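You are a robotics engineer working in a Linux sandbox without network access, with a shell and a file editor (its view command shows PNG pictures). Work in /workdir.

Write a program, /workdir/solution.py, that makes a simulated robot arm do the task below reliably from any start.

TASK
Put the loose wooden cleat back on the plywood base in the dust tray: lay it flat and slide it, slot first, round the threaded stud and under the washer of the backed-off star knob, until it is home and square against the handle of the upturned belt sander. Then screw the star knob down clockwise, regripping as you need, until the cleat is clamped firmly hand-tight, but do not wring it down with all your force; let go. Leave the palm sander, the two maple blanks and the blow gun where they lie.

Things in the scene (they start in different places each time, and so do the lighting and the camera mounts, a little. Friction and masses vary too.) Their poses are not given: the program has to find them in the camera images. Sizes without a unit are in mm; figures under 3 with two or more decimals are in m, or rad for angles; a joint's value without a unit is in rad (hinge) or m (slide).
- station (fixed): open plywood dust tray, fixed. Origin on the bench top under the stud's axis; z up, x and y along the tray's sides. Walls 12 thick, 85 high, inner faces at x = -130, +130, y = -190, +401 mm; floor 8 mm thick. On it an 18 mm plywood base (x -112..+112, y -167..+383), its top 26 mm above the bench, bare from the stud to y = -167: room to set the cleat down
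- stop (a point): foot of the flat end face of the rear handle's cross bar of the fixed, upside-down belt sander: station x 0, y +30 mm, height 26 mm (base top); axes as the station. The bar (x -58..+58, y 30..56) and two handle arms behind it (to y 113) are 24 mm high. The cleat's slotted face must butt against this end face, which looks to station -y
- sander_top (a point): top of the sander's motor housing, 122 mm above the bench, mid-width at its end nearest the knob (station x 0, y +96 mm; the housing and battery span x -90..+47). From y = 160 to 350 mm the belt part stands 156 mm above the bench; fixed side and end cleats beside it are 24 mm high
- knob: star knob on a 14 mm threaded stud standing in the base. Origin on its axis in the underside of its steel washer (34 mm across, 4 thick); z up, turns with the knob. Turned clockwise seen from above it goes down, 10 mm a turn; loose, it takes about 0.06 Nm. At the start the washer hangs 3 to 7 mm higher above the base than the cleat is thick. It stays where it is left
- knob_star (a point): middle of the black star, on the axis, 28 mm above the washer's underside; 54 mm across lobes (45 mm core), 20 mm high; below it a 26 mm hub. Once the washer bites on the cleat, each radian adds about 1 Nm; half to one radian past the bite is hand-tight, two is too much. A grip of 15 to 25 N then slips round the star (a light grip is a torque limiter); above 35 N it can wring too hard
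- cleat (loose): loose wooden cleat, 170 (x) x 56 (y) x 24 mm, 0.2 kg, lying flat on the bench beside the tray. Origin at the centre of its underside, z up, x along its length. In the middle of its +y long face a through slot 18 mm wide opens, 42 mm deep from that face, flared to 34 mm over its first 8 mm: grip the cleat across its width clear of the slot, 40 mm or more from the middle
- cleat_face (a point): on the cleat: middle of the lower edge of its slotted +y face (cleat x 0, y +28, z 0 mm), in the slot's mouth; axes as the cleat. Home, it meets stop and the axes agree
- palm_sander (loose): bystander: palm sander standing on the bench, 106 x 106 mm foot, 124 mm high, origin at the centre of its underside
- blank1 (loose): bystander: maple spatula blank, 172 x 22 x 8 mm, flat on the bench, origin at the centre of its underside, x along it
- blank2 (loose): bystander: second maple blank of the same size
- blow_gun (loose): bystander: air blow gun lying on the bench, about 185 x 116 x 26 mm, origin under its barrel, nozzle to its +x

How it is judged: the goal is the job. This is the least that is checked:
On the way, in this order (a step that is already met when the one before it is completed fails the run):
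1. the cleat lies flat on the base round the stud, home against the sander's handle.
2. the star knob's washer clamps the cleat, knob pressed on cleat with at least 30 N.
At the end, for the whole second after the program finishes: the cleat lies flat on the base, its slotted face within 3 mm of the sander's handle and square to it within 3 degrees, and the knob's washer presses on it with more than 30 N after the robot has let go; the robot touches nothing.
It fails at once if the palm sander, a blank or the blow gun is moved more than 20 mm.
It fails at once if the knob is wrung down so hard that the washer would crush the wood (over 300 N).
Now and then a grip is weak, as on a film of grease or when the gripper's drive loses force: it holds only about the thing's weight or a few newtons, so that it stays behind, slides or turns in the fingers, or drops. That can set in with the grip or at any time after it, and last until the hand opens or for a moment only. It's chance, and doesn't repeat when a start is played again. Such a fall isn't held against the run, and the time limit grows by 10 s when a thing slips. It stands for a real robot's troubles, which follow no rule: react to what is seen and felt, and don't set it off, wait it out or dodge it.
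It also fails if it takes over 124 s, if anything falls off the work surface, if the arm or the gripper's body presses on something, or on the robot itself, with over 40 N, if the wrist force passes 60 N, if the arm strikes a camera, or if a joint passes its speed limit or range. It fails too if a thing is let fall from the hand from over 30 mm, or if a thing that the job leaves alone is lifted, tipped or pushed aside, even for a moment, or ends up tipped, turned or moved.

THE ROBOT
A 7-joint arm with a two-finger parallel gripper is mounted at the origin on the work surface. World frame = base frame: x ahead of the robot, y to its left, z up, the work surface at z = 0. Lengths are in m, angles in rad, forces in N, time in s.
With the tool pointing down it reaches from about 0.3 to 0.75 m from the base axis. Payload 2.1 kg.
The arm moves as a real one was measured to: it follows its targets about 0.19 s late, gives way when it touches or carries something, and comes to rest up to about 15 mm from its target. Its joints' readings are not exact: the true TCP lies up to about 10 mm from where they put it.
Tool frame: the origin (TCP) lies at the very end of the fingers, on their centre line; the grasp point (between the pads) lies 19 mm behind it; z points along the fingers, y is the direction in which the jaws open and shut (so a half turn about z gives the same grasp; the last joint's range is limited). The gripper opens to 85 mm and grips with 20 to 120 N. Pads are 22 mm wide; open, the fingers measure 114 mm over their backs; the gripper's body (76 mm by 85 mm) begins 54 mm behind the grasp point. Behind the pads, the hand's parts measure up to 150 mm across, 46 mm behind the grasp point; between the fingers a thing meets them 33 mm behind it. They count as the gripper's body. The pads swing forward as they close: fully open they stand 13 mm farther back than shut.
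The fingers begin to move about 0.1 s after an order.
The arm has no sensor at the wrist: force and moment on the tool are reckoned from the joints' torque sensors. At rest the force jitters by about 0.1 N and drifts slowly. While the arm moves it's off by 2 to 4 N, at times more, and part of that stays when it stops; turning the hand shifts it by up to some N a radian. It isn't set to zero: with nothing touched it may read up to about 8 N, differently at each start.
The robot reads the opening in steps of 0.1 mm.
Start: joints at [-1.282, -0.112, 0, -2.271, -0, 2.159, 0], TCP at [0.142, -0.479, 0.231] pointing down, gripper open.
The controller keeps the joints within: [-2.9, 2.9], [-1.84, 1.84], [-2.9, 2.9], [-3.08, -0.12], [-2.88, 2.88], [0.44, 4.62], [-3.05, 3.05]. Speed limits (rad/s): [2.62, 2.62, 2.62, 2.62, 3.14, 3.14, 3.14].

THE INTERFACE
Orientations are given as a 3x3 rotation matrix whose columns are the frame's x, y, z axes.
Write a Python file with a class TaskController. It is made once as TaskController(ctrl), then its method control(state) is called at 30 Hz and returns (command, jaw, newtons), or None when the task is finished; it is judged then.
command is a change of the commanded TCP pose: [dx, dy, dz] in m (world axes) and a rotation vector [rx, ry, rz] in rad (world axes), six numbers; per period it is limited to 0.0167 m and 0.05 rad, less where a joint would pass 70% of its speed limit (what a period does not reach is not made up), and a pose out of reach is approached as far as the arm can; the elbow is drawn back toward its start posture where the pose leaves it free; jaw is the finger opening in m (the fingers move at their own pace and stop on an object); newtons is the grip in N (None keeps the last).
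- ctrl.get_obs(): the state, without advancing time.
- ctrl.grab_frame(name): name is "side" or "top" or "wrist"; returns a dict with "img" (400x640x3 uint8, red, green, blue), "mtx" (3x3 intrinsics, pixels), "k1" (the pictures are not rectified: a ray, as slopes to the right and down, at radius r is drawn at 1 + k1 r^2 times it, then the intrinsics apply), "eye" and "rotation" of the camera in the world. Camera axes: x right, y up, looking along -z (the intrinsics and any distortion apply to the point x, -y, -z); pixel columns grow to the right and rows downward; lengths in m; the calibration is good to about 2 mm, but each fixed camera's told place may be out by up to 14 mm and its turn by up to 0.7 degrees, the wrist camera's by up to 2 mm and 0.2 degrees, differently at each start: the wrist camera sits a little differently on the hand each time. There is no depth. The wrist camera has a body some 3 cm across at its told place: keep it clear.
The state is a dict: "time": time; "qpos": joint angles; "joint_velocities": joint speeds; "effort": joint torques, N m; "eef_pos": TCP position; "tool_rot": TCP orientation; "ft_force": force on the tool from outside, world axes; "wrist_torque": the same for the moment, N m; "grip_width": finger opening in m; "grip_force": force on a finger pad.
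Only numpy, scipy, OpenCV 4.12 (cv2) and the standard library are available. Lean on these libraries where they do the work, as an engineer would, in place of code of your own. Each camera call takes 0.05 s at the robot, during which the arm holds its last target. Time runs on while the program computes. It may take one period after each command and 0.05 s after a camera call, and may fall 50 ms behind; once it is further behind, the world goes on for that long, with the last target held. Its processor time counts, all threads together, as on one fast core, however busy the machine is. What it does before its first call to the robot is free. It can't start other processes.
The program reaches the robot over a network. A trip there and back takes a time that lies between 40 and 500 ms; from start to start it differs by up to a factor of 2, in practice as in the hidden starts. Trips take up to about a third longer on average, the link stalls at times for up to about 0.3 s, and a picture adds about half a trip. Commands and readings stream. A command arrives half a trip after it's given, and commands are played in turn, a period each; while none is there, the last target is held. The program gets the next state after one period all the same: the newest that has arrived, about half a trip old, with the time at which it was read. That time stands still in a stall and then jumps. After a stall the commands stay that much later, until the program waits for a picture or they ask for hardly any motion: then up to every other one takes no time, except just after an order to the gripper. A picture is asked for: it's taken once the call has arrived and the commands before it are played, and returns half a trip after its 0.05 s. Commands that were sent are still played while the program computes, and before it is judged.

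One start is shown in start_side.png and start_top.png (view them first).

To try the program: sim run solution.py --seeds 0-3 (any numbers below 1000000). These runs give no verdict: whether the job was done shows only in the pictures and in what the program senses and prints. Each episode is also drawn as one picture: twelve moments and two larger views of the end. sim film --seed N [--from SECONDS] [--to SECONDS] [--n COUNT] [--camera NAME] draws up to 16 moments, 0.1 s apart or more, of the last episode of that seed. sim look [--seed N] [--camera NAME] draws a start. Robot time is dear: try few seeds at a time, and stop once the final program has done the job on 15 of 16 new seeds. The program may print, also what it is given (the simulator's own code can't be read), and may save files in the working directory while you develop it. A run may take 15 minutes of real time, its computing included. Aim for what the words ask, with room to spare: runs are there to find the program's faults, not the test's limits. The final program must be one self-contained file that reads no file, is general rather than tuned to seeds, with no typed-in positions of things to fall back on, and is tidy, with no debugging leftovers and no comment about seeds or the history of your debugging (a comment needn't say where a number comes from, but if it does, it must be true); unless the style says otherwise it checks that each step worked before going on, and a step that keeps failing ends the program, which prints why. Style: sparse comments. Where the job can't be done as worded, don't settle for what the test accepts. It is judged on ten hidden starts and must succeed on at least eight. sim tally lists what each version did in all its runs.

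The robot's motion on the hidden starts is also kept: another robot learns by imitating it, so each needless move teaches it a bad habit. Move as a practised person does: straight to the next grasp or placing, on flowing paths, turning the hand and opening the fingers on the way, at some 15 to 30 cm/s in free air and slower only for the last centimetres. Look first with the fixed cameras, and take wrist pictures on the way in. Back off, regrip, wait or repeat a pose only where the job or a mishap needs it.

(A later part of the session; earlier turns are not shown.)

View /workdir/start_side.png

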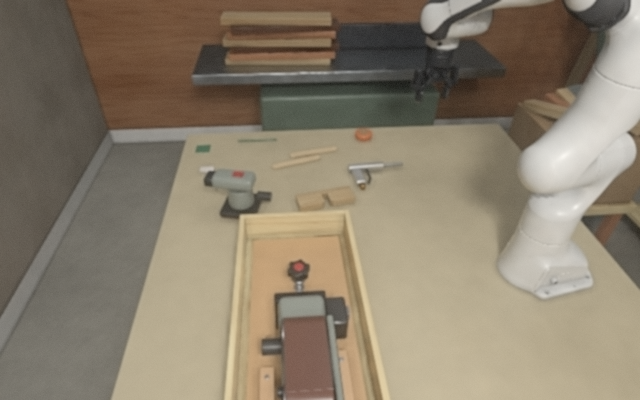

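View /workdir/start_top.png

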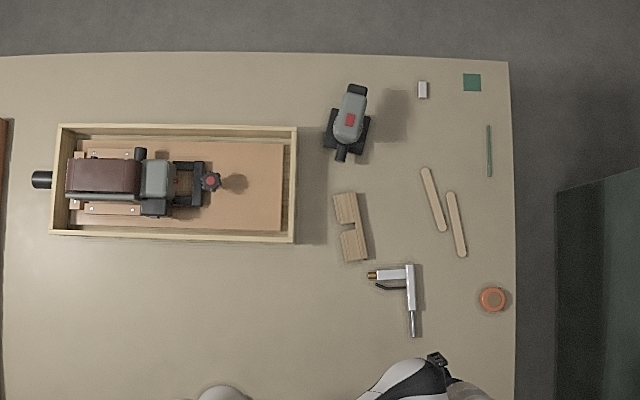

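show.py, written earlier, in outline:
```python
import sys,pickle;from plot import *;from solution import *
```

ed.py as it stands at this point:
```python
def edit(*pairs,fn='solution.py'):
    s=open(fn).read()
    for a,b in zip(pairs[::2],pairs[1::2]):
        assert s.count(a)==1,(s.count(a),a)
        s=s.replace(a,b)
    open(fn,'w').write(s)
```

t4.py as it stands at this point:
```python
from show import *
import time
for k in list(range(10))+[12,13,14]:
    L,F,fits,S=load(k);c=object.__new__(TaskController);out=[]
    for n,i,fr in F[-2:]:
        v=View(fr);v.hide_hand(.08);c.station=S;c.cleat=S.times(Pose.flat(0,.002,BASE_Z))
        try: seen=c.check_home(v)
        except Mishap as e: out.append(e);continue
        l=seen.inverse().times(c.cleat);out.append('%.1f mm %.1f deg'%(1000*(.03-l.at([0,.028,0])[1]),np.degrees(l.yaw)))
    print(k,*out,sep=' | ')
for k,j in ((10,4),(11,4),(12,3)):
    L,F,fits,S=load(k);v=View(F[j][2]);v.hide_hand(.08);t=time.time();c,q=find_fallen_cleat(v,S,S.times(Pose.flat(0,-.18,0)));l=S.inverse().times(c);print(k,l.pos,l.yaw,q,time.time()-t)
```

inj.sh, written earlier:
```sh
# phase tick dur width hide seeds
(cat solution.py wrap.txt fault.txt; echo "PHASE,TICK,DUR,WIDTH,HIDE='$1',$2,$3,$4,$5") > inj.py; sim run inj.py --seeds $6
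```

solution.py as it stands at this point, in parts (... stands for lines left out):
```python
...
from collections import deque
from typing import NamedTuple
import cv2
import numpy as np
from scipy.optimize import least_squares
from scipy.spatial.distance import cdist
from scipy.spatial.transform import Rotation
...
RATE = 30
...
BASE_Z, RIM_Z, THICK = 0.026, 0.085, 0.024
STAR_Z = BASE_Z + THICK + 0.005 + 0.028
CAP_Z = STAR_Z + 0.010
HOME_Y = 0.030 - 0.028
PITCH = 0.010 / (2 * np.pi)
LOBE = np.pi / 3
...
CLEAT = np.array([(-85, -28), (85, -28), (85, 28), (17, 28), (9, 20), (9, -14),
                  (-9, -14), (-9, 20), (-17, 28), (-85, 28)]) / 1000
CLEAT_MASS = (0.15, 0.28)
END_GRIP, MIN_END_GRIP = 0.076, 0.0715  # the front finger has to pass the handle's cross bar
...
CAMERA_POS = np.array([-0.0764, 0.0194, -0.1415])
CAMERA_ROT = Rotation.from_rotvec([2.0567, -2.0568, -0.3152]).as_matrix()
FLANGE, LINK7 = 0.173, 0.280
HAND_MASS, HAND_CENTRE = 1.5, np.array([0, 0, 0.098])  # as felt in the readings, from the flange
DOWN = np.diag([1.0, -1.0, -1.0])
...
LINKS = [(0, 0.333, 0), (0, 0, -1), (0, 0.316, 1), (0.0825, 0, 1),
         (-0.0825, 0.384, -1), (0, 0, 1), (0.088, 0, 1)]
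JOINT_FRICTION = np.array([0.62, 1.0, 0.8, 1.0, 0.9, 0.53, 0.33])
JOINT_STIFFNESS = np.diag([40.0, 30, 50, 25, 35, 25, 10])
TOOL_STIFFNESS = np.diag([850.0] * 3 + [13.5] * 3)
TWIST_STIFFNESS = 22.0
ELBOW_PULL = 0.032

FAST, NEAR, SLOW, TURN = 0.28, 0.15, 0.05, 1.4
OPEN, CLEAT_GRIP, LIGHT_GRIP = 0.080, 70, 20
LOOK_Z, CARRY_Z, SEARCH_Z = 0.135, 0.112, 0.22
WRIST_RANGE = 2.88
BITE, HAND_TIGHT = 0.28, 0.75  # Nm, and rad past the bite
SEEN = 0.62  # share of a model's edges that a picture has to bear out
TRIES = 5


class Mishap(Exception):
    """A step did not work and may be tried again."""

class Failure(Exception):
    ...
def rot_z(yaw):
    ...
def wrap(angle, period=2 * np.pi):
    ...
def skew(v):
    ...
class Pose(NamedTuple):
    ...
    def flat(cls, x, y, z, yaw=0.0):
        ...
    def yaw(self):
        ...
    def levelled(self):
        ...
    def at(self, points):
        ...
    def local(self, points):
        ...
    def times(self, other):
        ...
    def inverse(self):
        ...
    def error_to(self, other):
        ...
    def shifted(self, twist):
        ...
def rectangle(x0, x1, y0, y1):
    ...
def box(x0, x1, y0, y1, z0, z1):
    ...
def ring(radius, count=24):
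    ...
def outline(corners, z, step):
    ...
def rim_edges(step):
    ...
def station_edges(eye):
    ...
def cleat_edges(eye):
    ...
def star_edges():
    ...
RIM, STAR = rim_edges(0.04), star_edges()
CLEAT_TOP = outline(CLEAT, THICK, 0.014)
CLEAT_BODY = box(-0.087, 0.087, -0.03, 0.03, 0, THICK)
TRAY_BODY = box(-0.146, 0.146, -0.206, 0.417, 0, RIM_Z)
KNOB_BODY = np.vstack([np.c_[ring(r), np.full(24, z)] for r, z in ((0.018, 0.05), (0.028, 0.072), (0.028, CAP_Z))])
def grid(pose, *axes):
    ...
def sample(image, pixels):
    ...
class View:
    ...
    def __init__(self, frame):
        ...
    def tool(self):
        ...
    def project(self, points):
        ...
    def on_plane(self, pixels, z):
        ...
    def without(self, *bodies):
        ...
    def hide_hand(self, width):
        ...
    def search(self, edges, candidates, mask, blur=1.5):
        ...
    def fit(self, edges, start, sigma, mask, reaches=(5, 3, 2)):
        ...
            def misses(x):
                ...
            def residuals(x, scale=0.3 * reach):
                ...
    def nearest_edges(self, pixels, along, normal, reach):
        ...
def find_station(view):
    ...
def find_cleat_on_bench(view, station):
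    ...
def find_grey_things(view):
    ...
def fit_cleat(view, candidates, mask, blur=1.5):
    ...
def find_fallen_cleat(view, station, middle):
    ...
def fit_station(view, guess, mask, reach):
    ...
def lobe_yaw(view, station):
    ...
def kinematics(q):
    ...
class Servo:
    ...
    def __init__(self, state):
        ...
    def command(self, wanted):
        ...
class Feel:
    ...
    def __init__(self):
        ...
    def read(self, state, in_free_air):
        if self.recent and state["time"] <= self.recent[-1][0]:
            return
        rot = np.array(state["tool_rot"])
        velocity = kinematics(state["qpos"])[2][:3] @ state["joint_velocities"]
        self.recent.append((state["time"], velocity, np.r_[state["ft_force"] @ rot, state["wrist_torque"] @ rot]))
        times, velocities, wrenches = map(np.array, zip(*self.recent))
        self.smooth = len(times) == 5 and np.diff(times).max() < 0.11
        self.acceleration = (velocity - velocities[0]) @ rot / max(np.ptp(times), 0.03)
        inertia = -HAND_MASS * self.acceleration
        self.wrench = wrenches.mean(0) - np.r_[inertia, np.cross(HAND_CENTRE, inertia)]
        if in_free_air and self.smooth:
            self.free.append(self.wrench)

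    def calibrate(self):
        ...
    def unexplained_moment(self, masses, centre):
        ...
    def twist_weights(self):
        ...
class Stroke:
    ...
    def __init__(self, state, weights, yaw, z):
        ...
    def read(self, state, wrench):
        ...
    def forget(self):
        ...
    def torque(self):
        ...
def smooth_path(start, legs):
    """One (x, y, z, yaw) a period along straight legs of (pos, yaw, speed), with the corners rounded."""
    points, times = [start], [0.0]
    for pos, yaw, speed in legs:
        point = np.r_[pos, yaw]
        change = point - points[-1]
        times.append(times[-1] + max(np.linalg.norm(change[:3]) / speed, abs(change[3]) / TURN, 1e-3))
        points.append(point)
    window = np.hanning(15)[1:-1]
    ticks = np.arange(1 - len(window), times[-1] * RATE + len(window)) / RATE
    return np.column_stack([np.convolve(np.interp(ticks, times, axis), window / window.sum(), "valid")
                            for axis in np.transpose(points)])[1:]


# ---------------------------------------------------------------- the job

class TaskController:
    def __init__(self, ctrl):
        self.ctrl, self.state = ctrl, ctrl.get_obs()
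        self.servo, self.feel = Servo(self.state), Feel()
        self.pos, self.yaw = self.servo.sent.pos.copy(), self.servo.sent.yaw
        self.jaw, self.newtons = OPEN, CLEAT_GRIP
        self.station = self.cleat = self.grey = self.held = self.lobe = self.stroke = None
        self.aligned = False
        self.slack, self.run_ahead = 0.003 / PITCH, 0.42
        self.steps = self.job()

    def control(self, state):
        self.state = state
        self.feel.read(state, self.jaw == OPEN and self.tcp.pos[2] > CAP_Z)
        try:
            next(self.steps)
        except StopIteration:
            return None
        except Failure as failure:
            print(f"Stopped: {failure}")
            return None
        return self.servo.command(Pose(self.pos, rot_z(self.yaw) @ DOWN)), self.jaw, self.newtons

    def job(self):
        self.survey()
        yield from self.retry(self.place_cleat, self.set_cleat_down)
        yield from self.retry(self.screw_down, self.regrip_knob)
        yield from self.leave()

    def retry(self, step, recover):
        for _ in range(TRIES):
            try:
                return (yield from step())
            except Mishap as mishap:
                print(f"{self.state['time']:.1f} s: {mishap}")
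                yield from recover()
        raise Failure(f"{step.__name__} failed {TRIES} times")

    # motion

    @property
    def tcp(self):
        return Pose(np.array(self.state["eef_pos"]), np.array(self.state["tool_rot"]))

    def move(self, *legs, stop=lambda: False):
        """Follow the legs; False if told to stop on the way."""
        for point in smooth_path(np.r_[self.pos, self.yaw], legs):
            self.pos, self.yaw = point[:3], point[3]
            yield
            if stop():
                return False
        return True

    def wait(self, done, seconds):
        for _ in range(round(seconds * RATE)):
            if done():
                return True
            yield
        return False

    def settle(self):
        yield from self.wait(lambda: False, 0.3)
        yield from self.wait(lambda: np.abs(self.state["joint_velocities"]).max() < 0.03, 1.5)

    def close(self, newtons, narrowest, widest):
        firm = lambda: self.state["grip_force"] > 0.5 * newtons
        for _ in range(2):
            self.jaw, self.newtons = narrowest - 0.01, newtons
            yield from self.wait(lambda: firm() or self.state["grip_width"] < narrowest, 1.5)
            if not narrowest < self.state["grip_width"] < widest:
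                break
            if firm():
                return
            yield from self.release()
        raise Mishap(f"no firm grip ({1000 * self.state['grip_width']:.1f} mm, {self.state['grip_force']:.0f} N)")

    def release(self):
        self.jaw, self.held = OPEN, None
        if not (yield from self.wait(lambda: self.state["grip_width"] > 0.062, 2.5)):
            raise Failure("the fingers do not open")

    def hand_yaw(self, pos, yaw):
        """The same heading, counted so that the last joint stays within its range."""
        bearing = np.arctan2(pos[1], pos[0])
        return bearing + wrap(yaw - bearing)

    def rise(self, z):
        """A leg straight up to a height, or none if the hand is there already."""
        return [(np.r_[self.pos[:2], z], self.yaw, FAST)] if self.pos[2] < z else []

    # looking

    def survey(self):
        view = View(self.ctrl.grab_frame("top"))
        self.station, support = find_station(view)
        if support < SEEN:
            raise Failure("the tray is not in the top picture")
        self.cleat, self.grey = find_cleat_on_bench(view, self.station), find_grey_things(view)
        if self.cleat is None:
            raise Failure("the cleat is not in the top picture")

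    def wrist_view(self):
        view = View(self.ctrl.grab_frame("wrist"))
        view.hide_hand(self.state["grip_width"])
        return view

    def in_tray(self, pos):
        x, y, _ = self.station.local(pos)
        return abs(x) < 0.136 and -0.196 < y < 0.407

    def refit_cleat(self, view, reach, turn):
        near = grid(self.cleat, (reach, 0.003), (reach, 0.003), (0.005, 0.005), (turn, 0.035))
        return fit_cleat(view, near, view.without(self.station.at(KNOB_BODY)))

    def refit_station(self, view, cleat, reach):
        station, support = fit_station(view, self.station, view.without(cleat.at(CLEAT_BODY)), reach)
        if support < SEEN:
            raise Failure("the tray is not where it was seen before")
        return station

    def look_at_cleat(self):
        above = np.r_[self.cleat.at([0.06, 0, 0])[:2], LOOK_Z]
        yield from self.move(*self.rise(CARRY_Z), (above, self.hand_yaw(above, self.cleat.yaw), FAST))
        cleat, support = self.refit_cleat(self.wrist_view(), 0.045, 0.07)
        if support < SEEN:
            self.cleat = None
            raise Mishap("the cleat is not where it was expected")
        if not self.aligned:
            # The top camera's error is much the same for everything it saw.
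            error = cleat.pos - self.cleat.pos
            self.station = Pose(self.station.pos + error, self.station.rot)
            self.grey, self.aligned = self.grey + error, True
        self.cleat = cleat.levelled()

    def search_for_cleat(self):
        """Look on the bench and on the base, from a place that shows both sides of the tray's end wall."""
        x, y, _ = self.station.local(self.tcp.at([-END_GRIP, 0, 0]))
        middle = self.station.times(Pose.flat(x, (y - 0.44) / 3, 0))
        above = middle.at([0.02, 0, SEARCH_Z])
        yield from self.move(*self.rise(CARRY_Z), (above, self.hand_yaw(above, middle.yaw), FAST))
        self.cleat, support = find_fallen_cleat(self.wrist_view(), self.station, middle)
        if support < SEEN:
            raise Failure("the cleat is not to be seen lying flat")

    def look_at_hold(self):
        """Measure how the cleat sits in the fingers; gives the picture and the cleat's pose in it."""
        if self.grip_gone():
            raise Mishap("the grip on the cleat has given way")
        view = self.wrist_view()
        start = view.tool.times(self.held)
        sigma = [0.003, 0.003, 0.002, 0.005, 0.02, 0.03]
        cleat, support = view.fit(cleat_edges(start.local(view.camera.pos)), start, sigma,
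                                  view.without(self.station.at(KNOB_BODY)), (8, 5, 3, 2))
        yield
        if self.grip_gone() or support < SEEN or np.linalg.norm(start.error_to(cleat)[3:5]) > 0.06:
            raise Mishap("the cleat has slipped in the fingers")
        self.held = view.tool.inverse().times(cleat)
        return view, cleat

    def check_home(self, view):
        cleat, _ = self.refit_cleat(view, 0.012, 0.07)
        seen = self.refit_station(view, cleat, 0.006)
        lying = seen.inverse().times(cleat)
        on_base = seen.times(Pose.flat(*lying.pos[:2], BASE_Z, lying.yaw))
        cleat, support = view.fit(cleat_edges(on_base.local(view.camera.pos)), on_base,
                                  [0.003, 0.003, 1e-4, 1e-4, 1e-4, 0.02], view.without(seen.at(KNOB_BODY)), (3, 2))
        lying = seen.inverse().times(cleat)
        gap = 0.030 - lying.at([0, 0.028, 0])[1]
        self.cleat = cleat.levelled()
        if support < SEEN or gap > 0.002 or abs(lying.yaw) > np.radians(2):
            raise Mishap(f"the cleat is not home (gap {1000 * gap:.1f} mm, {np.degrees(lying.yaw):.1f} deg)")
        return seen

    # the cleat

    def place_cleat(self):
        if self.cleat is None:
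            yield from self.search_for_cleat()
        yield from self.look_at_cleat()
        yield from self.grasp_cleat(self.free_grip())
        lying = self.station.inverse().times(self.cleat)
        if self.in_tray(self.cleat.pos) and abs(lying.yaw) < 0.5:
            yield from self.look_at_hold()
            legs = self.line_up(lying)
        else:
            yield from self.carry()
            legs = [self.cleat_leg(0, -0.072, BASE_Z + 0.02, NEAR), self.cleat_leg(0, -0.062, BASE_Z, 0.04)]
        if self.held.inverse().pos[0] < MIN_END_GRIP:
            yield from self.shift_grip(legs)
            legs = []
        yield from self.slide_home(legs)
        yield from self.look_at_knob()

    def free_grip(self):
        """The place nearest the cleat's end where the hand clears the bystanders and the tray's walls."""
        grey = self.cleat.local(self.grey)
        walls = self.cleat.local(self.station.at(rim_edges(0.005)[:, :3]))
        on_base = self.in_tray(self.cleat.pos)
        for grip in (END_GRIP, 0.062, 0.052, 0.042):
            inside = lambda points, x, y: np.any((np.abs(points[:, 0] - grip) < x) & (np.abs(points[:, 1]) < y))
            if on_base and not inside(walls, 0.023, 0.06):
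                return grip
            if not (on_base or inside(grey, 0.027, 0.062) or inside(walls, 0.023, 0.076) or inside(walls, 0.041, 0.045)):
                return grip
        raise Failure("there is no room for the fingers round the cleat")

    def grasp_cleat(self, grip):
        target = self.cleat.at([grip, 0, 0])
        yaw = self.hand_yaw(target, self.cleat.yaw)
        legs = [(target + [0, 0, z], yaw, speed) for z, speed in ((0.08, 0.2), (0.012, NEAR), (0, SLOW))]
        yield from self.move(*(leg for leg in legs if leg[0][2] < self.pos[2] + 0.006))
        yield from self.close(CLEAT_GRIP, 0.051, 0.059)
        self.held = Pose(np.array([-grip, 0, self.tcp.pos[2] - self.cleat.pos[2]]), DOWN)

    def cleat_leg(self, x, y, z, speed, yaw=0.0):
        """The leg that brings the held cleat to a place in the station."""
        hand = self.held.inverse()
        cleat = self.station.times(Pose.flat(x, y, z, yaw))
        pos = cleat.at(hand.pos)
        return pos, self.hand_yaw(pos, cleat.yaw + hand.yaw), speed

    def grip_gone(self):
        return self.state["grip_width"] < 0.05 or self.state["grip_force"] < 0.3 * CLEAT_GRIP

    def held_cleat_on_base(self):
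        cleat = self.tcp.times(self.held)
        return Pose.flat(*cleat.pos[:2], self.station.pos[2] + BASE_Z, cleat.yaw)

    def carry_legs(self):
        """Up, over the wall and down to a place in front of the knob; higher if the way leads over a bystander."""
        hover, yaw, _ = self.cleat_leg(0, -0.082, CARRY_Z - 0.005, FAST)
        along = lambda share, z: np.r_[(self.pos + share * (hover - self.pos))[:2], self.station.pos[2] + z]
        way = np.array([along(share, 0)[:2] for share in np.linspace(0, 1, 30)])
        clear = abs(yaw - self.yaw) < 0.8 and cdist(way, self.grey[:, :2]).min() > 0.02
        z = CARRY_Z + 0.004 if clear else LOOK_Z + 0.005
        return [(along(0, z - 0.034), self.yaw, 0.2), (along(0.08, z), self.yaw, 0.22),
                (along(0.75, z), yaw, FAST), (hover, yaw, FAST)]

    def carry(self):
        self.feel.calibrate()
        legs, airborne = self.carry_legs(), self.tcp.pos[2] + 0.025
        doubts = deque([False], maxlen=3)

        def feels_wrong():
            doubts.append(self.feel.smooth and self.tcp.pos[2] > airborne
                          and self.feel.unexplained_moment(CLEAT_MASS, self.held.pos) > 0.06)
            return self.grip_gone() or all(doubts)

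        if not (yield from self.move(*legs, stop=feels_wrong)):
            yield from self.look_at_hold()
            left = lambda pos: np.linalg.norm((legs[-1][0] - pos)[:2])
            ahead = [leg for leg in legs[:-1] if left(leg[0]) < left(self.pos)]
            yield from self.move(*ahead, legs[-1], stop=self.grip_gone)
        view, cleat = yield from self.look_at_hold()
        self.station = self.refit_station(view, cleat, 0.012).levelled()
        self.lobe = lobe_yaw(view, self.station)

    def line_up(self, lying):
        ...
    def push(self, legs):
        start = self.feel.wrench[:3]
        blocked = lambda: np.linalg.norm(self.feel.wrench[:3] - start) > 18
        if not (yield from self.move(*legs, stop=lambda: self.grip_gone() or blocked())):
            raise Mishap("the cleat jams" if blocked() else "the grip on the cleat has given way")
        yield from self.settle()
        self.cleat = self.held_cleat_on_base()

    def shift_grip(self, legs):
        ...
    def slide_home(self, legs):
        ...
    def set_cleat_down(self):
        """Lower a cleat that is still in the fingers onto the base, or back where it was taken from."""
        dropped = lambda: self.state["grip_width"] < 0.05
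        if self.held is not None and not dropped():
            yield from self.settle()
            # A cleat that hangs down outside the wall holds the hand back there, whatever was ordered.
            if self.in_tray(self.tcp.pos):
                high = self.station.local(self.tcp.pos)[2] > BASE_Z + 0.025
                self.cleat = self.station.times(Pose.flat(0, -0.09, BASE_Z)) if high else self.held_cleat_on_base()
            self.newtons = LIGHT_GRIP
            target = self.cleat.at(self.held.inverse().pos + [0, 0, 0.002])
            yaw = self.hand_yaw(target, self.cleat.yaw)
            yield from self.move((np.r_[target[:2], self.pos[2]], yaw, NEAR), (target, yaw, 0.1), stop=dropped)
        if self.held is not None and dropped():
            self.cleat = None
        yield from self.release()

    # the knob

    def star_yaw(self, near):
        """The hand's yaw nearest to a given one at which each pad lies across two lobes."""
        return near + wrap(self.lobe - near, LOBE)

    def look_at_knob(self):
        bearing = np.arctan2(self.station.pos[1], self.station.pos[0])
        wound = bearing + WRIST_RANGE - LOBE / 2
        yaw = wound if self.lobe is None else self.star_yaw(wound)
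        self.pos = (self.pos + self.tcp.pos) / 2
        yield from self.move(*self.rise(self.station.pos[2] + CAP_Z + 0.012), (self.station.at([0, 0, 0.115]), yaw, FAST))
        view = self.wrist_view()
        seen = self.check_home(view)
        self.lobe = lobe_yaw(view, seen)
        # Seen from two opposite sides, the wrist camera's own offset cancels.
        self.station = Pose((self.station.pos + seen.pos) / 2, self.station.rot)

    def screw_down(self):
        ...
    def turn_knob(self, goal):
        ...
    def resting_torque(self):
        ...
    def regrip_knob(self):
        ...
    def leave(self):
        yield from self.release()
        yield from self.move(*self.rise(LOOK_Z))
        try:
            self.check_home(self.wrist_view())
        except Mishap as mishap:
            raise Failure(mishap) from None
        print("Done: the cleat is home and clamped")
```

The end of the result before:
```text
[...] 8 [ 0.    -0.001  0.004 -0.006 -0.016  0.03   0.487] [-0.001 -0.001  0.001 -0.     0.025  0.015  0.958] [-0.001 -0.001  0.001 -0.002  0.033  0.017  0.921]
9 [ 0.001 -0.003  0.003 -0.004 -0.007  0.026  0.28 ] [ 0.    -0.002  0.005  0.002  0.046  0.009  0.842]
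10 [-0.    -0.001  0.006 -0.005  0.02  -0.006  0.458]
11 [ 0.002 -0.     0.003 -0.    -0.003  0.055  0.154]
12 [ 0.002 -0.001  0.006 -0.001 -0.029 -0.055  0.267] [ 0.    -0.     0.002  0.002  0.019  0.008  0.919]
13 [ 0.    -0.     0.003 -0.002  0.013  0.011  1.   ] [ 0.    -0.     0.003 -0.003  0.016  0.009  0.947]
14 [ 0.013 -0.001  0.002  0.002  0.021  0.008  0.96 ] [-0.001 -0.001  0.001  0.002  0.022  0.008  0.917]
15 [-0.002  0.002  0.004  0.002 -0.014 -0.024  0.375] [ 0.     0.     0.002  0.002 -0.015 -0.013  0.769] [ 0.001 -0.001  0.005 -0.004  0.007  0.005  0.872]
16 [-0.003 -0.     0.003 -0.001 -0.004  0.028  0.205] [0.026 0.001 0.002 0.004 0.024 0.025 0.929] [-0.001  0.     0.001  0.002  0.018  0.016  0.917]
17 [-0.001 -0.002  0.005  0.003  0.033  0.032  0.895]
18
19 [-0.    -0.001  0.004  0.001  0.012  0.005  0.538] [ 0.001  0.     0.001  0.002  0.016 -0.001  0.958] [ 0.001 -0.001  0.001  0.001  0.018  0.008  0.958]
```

```bash
cd /workdir; python3 -c "
from show import *
L=load(19)[0]
for l in L:
    if 12.9<l['time']<15.2: print(round(l['time'],2),round(l['grip_width'],4),round(l['grip_force'],1),l['jaw'].__round__(3),end=' | ')
print()
for k in range(20):
    L=load(k)[0];print(k,[(round(b['time'],1),round(a['grip_force']),round(b['grip_force']),b['grip_width']) for a,b in zip(L,L[1:]) if b['jaw']<.07 and a['grip_force']-b['grip_force']>5])
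"
```

```text
12.92 0.08 0.0 0.041 | 12.96 0.08 0.0 0.041 | 12.99 0.0766 0.0 0.041 | 13.03 0.0709 0.0 0.041 | 13.07 0.0662 0.0 0.041 | 13.1 0.0614 0.0 0.041 | 13.12 0.0578 0.0 0.041 | 13.16 0.0546 77.4 0.041 | 13.76 0.0558 11.9 0.041 | 13.8 0.0558 11.9 0.041 | 13.83 0.0558 11.9 0.041 | 13.87 0.0558 11.9 0.041 | 13.88 0.0558 11.9 0.041 | 13.91 0.0558 11.9 0.041 | 13.94 0.0558 11.9 0.041 | 13.97 0.0558 11.9 0.041 | 14.01 0.0558 11.9 0.041 | 14.04 0.0558 11.9 0.041 | 14.08 0.0558 11.9 0.041 | 14.12 0.0558 11.9 0.041 | 14.15 0.0558 11.9 0.041 | 14.17 0.0558 11.9 0.041 | 14.19 0.0558 11.9 0.041 | 14.22 0.0558 11.9 0.041 | 14.26 0.0558 11.9 0.041 | 14.32 0.0558 11.9 0.041 | 14.36 0.0558 11.9 0.041 | 14.39 0.0556 22.6 0.041 | 14.43 0.0556 22.8 0.041 | 14.47 0.0556 22.7 0.041 | 14.5 0.0556 22.9 0.041 | 14.53 0.0556 22.8 0.08 | 14.55 0.0556 22.8 0.08 | 14.57 0.0556 22.8 0.08 | 14.61 0.0556 22.8 0.08 | 14.64 0.0556 22.8 0.08 | 14.7 0.0556 22.8 0.08 | 14.73 0.0556 22.8 0.08 | 14.75 0.0556 22.8 0.08 | 14.78 0.0556 22.8 0.08 | 14.81 0.0556 22.7 0.08 | 14.84 0.0556 22.7 0.08 | 14.84 0.0556 22.7 0.08 | 14.86 0.0556 22.6 0.08 | 14.89 0.0556 22.6 0.08 | 14.93 0.0556 22.6 0.08 | 15.02 0.058 0.0 0.08 | 15.07 0.065 0.0 0.08 | 15.1 0.0697 0.0 0.08 | 15.13 0.0742 0.0 0.08 | 15.17 0.0787 0.0 0.08 | 
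0 []
1 []
2 []
3 [(5.0, 77, 59, 0.054924), (5.0, 59, 21, 0.055614)]
4 []
5 []
6 []
7 []
8 [(5.7, 77, 70, 0.055062)]
9 [(5.0, 78, 70, 0.055889999999999995)]
10 [(6.7, 77, 70, 0.055751999999999996)]
11 [(8.0, 76, 70, 0.056027999999999994)]
12 [(7.9, 76, 0, 0.050921999999999995)]
13 [(10.3, 78, 70, 0.055062)]
14 []
15 [(6.7, 77, 70, 0.055889999999999995)]
16 [(7.3, 76, 70, 0.055476)]
17 [(6.4, 76, 13, 0.055889999999999995), (6.4, 13, 0, 0.058649999999999994)]
18 [(6.5, 77, 15, 0.055889999999999995), (6.5, 15, 0, 0.058649999999999994)]
19 [(7.7, 77, 70, 0.056027999999999994), (13.8, 77, 12, 0.055751999999999996)]
```

```bash
cd /workdir; python3 -c "
from show import *
L=load(3)[0]
p=None
for l in L:
    if l['jaw']<.07 and (p is None or abs(l['grip_force']-p)>1.5): print(round(l['time'],2),round(l['grip_width'],4),round(l['grip_force'],1),l['eef_pos'][2].round(3),l['names'][2:]);p=l['grip_force']
"; sim tally
```

```text
3.97 0.08 0.0 0.017 ['place_cleat', 'grasp_cleat', 'close', 'wait']
4.5 0.0555 30.7 0.005 ['place_cleat', 'grasp_cleat', 'close', 'wait']
4.53 0.0545 76.7 0.006 ['place_cleat', 'carry', 'move']
4.72 0.0545 79.4 0.005 ['place_cleat', 'carry', 'move']
4.75 0.0545 77.1 0.005 ['place_cleat', 'carry', 'move']
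4.95 0.0549 58.8 0.005 ['place_cleat', 'carry', 'move']
4.98 0.0556 21.4 0.005 ['place_cleat', 'carry', 'move']
5.02 0.0556 17.2 0.005 ['place_cleat', 'carry', 'move']
5.13 0.0558 15.7 0.006 ['place_cleat', 'carry', 'move']
5.23 0.0545 60.3 0.012 ['place_cleat', 'carry', 'move']
5.28 0.0544 78.7 0.017 ['place_cleat', 'carry', 'move']
14.93 0.08 0.0 0.09 ['screw_down', 'close', 'wait']
15.63 0.0516 6.2 0.066 ['screw_down', 'close', 'wait']
15.67 0.0477 26.4 0.067 ['screw_down', 'turn_knob']
versions 1-5: 22 runs
version 6, inj.py: 1 runs, on seeds 12; peak wrist force 9 N, highest fall 0 mm, largest shift of a thing to be left alone 0 mm
version 7, inj.py: 1 runs, on seeds 13; peak wrist force 8 N, highest fall 0 mm, largest shift of a thing to be left alone 0 mm
version 8, inj.py: 1 runs, on seeds 14; peak wrist force 24 N, highest fall 16 mm, largest shift of a thing to be left alone 0 mm
version 9, inj.py: 1 runs, on seeds 15; peak wrist force 28 N, highest fall 18 mm, largest shift of a thing to be left alone 1 mm
version 10, inj.py: 1 runs, on seeds 16; peak wrist force 10 N, highest fall 58 mm, largest shift of a thing to be left alone 0 mm
version 11, inj.py: 1 runs, on seeds 17; peak wrist force 10 N, highest fall 0 mm, largest shift of a thing to be left alone 0 mm
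version 12, inj.py: 1 runs, on seeds 18; peak wrist force 9 N, highest fall 0 mm, largest shift of a thing to be left alone 0 mm
version 13, inj.py: 1 runs, on seeds 14; peak wrist force 16 N, highest fall 0 mm, largest shift of a thing to be left alone 0 mm
version 14, inj.py: 1 runs, on seeds 15; peak wrist force 30 N, highest fall 17 mm, largest shift of a thing to be left alone 4 mm
version 15, inj.py: 1 runs, on seeds 19; peak wrist force 9 N, highest fall 73 mm, largest shift of a thing to be left alone 0 mm
version 16, inj.py: 1 runs, on seeds 20; peak wrist force 9 N, highest fall 80 mm, largest shift of a thing to be left alone 0 mm
version 17, inj.py: 1 runs, on seeds 21; peak wrist force 9 N, highest fall 0 mm, largest shift of a thing to be left alone 0 mm
The program as it stands hasn't run.
```

```bash
cd /workdir; python3 - <<'E'
from ed import edit
s=open('solution.py').read()
def between(a,b,new):
    global s
    i=s.index(a);j=s.index(b,i);s=s[:i]+new+s[j:]
between('    def check_home','    # the cleat','''    def check_home(self, view, most_gap):
        """Check the cleat against the station as both show in one picture; gives the station's pose in it."""
        seen = self.refit_station(view, self.cleat, 0.006)
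        mask = view.without(seen.at(KNOB_BODY))
        near = grid(seen.times(Pose.flat(0, -0.004, BASE_Z)), (0.008, 0.002), (0.01, 0.001), (0, 1), (0.09, 0.015))
        rough = seen.inverse().times(view.search(CLEAT_TOP, near, mask, 1.0))
        start = seen.times(Pose.flat(*rough.pos[:2], BASE_Z, rough.yaw))
        sigma = [0.003, 0.003, 1e-4, 1e-4, 1e-4, 0.02]
        cleat, support = view.fit(cleat_edges(start.local(view.camera.pos)), start, sigma, mask, (3, 2))
        if support < FAINT:
            raise Mishap("the cleat is not to be seen at the handle")
        self.cleat, lying = cleat.levelled(), seen.inverse().times(cleat)
        gap = HOME_Y - lying.pos[1]
        if gap > most_gap or abs(lying.yaw) > np.radians(2):
            raise Mishap(f"the cleat is not home (gap {1000 * gap:.1f} mm, {np.degrees(lying.yaw):.1f} deg)")
        return seen

''')
between('    def refit_cleat','    def refit_station','')
between('    def free_grip','    def grasp_cleat','''    def free_grip(self):
        """The place nearest the cleat's end where the hand clears the bystanders and the tray's walls, or None."""
        grey = self.cleat.local(self.grey)
        walls = self.cleat.local(self.station.at(rim_edges(0.005)[:, :3]))
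        if self.in_tray(self.cleat.pos):
            keep_out = [(walls, 0.023, 0.06)]
        else:
            keep_out = [(grey, 0.027, 0.062), (walls, 0.023, 0.076), (walls, 0.041, 0.045)]
        for grip in (END_GRIP, 0.062, 0.052, 0.042):
            if not any(np.any(np.all(np.abs(points[:, :2] - [grip, 0]) < half, axis=1)) for points, *half in keep_out):
                return grip
        return None

    def pull_clear(self):
        """With the shut fingertips in its slot, draw a fallen cleat back toward the place it was taken from."""
        way = (self.cleat_origin - self.cleat.pos) * [1, 1, 0]
        if self.in_tray(self.cleat.pos) or np.linalg.norm(way) < 0.03:
            raise Failure("there is no room for the fingers round the cleat")
        way *= min(0.8, 0.075 / np.linalg.norm(way))
        hook = self.cleat.at([0, -0.001, THICK - 0.009])
        yaw = self.yaw + wrap(self.cleat.yaw + np.pi / 2 - self.yaw, np.pi)
        self.jaw = 0.0
        yield from self.move((hook + [0, 0, 0.095], yaw, NEAR), (hook + [0, 0, 0.02], yaw, NEAR), (hook, yaw, 0.03),
                             (hook + way, yaw, SLOW), (hook + way + [0, 0, 0.03], yaw, 0.1))
        self.cleat, self.jaw = Pose(self.cleat.pos + way, self.cleat.rot), OPEN

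''')
open('solution.py','w').write(s)
edit('''        cleat, support = self.refit_cleat(self.wrist_view(), 0.045, 0.07)
        if support < SEEN:
''','''        view = self.wrist_view()
        near = grid(self.cleat, (0.045, 0.003), (0.045, 0.003), (0.005, 0.005), (0.07, 0.035))
        cleat, support = fit_cleat(view, near, view.without(self.station.at(KNOB_BODY)))
        if support < (FAINT if self.in_tray(cleat.pos) else SEEN):
''',
'''        if not self.aligned:''','''        if self.cleat_origin is None:''',
'self.grey, self.aligned = self.grey + error, True','self.grey, self.cleat_origin = self.grey + error, cleat.pos',
'''        self.station = self.cleat = self.grey = self.held = self.lobe = self.stroke = None
        self.aligned = False
''','''        self.station = self.cleat = self.cleat_origin = self.grey = self.held = self.lobe = self.stroke = None
''',
"SEEN = 0.62  # share of a model's edges that a picture has to bear out","SEEN, FAINT = 0.62, 0.45  # share of a model's edges that must show; less for wood lying on wood",
'''        yield from self.grasp_cleat(self.free_grip())
''','''        grip = self.free_grip()
        if grip is None:
            yield from self.pull_clear()
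            raise Mishap("the cleat had to be pulled clear")
        yield from self.grasp_cleat(grip)
''',
'seen = self.check_home(view)','seen = self.check_home(view, 0.0018)','self.check_home(self.wrist_view())','self.check_home(self.wrist_view(), 0.0028)',
'''        if self.grip_gone():
            raise Mishap("the grip on the cleat has given way")
        view =''','''        if self.hand_empty():
            raise Mishap("the cleat has left the fingers")
        view =''',
'if self.grip_gone() or support < SEEN or np.linalg.norm(start.error_to(cleat)[3:5]) > 0.06:',
'''if self.grip_weak():
            raise Mishap("the grip on the cleat has given way")
        if support < SEEN or np.linalg.norm(start.error_to(cleat)[3:5]) > 0.09:''',
'''    def grip_gone(self):
        return self.state["grip_width"] < 0.05 or self.state["grip_force"] < 0.3 * CLEAT_GRIP
''','''    def hand_empty(self):
        return self.state["grip_width"] < 0.05

    def grip_weak(self):
        return self.hand_empty() or self.state["grip_force"] < 0.3 * CLEAT_GRIP
''',
'return self.grip_gone() or all','return self.grip_weak() or all','stop=self.grip_gone','stop=self.grip_weak',
'lambda: self.grip_gone() or blocked()','lambda: self.hand_empty() or blocked()','else "the grip on the cleat has given way")','else "the cleat has left the fingers")',
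'''        dropped = lambda: self.state["grip_width"] < 0.05
        if self.held is not None and not dropped():''','''        if self.held is not None and not self.hand_empty():''',
'stop=dropped','stop=self.hand_empty','is not None and dropped()','is not None and self.hand_empty()',
'(hover, yaw, FAST)]','(hover, yaw, 0.18)]','0.080, 70, 20','0.080, 85, 20',
'''        velocity = kinematics(state["qpos"])[2][:3] @ state["joint_velocities"]
''','''        twist = kinematics(state["qpos"])[2] @ state["joint_velocities"]
        velocity = twist[:3] + np.cross(twist[3:], rot @ HAND_CENTRE)
''')
edit('def check_home(s,view):','def check_home(s,view,*a):','check_home(view);','check_home(view,*a);',fn='wrap.txt')
E
cat > t4.py <<'E'
from show import *
for k in range(20):
    L,F,fits,S=load(k);c=object.__new__(TaskController);out=[]
    for n,i,fr in F:
        if i<len(L) and i>0 and not (('look_at_knob' in L[i-1]['names']) or i==len(L)-1 and 'move' in L[i-1]['names'] and len(L[i-1]['names'])==3): continue
        if n=='top': continue
        v=View(fr);v.hide_hand(.08);c.station=S;c.cleat=S.times(Pose.flat(0,.002,BASE_Z))
        qs=[];f0=v.fit
        def f(*a): r=f0(*a);qs.append(round(float(r[1]),2));return r
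        v.fit=f
        try: seen=c.check_home(v,.0018)
        except Exception as e: out.append(e);continue
        l=seen.inverse().times(c.cleat);out.append('%.1f mm %.1f deg %s'%(1000*(.002-l.pos[1]),np.degrees(l.yaw),qs))
    f=Feel();runs=[];prev=False
    for l in L:
        f.read(l,l['jaw']==OPEN and l['eef_pos'][2]>CAP_Z);now='carry' in l['names']
        if now and not prev: f.calibrate();z0=l['eef_pos'][2];runs.append([])
        prev=now
        if now: runs[-1].append(f.unexplained_moment(CLEAT_MASS,np.array([-.076,0,0]))*(l['eef_pos'][2]>z0+.025 and f.smooth))
    print(k,*out,sep=' | ');print('     um',[[round(float(np.lib.stride_tricks.sliding_window_view(r,n).min(1).max()),3) for n in (1,3,5)] for r in runs])
E
python3 t4.py
```

```text
0 | 1.5 mm -1.6 deg [1.0, 0.94] | 1.5 mm -1.6 deg [1.0, 0.93]
     um [[0.017, 0.013, 0.013]]
1 | -0.1 mm -0.6 deg [0.84, 0.98] | -1.7 mm -0.8 deg [0.78, 0.89]
     um [[0.03, 0.028, 0.022]]
2 | -1.0 mm 0.3 deg [0.98, 0.89] | 0.1 mm 0.3 deg [0.98, 0.91]
     um [[0.037, 0.035, 0.026]]
3 | -0.1 mm 0.2 deg [0.95, 1.0] | -0.1 mm -0.0 deg [0.98, 1.0]
     um [[0.025, 0.021, 0.016]]
4 | -0.4 mm 0.4 deg [0.99, 0.94] | -0.1 mm 0.0 deg [0.97, 0.89]
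     um [[0.037, 0.023, 0.021]]
5 | -0.3 mm 0.1 deg [0.98, 0.91] | 0.0 mm -0.0 deg [1.0, 0.72]
     um [[0.031, 0.025, 0.022]]
6 | -1.5 mm 0.2 deg [0.98, 0.95] | 0.2 mm 0.0 deg [0.96, 0.86]
     um [[0.014, 0.009, 0.009]]
7 | -0.4 mm 0.2 deg [0.99, 1.0] | -0.0 mm 0.1 deg [0.98, 1.0]
     um [[0.05, 0.045, 0.039]]
8 | -0.8 mm 0.2 deg [0.92, 1.0] | -0.7 mm 0.3 deg [0.99, 0.98]
     um [[0.014, 0.0, 0.0], [0.03, 0.024, 0.019]]
9 | -0.3 mm 0.2 deg [0.99, 0.94] | 0.5 mm 0.1 deg [0.97, 0.94]
     um [[0.083, 0.0, 0.0], [0.05, 0.036, 0.017]]
10
     um [[0.104, 0.037, 0.014]]
11
     um [[0.066, 0.028, 0.012]]
12 | -0.4 mm 0.2 deg [0.99, 0.9] | -0.2 mm 0.1 deg [0.9, 0.89]
     um [[0.021, 0.021, 0.015]]
13 | -0.7 mm 1.4 deg [0.99, 1.0] | 1.0 mm 1.1 deg [0.99, 0.91]
     um [[0.122, 0.042, 0.042]]
14 | -1.3 mm 0.1 deg [0.97, 0.83] | -0.4 mm -0.0 deg [0.97, 0.95] | -0.6 mm 0.3 deg [0.97, 0.99]
     um [[0.07, 0.06, 0.054]]
15 | -0.4 mm 0.3 deg [0.99, 0.83] | 0.2 mm 0.1 deg [0.96, 0.78]
     um [[0.165, 0.067, 0.035], [0.118, 0.106, 0.031]]
16 | -0.5 mm -0.2 deg [1.0, 0.84] | -1.3 mm -0.5 deg [0.93, 0.65]
     um [[0.304, 0.125, 0.028], [0.049, 0.045, 0.043]]
17 | -0.5 mm 0.1 deg [0.97, 0.86] | -0.2 mm -0.1 deg [0.95, 0.47]
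     um [[0.032, 0.022, 0.02], [0.022, 0.018, 0.01]]
18
     um [[0.042, 0.038, 0.038]]
19 | -0.0 mm 0.8 deg [1.0, 0.98] | 0.8 mm 0.6 deg [0.99, 0.86]
     um [[0.043, 0.033, 0.033]]
```

```bash
cd /workdir; python3 - <<'E'
from ed import edit
edit('deque([False], maxlen=3)','deque([False], maxlen=5)','0.62, 0.45','0.62, 0.42')
E
r(){ echo "== $*"; bash inj.sh $* | grep -v -e drawn -e '^1 run' -e printed; };  r carry 40 6 .059 1 20; r carry 1 999 .0559 1 22; r carry 47 6 .059 1 23; sim tally | tail -4
```

```text
== carry 40 6 .059 1 20
seed 20: ran (36.72 s, 0.46 s of it while the program computed)
  peaks (forces smoothed over 0.04 s; joint_speed as a share of its limit): {'wrist_N': 10.34, 'joint_speed': 0.45}
    5.5 s: the grip on the cleat has given way
      FAULT at 10.9833
    11.8 s: the grip on the cleat has given way
      home gap -0.2 mm yaw 0.13 deg x 2.2
    Knob turned 3.19 rad, to 0.95 Nm
      home gap -0.3 mm yaw 0.45 deg x 0.8
    Done: the cleat is home and clamped
    log 20 um 0.027 support [0.9, 1.0, 0.96, 1.0, 0.08, 0.95, 0.26, 0.97, 1.0, 0.94, 1.0, 0.86, 0.98, 0.77]
== carry 1 999 .0559 1 22
seed 22: ran (36.67 s, 0.12 s of it while the program computed)
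  peaks (forces smoothed over 0.04 s; joint_speed as a share of its limit): {'wrist_N': 28.92, 'joint_speed': 0.45}
      FAULT at 5.1833
    7.4 s: the cleat has slipped in the fingers
      home gap -1.8 mm yaw 0.75 deg x 0.9
    Knob turned 4.69 rad, to 0.76 Nm
      home gap 1.2 mm yaw -0.09 deg x 1.2
    Done: the cleat is home and clamped
    log 21 um 0.146 support [0.82, 1.0, 0.28, 1.0, 0.97, 0.86, 0.98, 0.99, 0.76, 0.93]
== carry 47 6 .059 1 23
seed 23: ran (50.74 s, 1.18 s of it while the program computed)
  peaks (forces smoothed over 0.04 s; joint_speed as a share of its limit): {'wrist_N': 11.03, 'joint_speed': 0.44}
    6.5 s: the grip on the cleat has given way
      FAULT at 13.1083
    14.4 s: the grip on the cleat has given way
    21.3 s: the grip on the cleat has given way
      home gap -1.8 mm yaw 0.28 deg x 1.3
    Knob turned 3.11 rad, to 0.94 Nm
      home gap -0.0 mm yaw 0.21 deg x 1.1
    Done: the cleat is home and clamped
    log 22 um 0.177 support [1.0, 0.94, 0.0, 0.97, 0.12, 1.0, 0.0, 0.98, 0.25, 1.0, 1.0, 1.0, 0.84, 0.95, 0.96, 0.98, 0.86, 0.99, 0.86]
version 18, inj.py: 1 runs, on seeds 20; peak wrist force 10 N, highest fall 84 mm, largest shift of a thing to be left alone 0 mm
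version 19, inj.py: 1 runs, on seeds 22; peak wrist force 29 N, highest fall 0 mm, largest shift of a thing to be left alone 0 mm
version 20, inj.py: 1 runs, on seeds 23; peak wrist force 11 N, highest fall 28 mm, largest shift of a thing to be left alone 0 mm
The program as it stands hasn't run.
```

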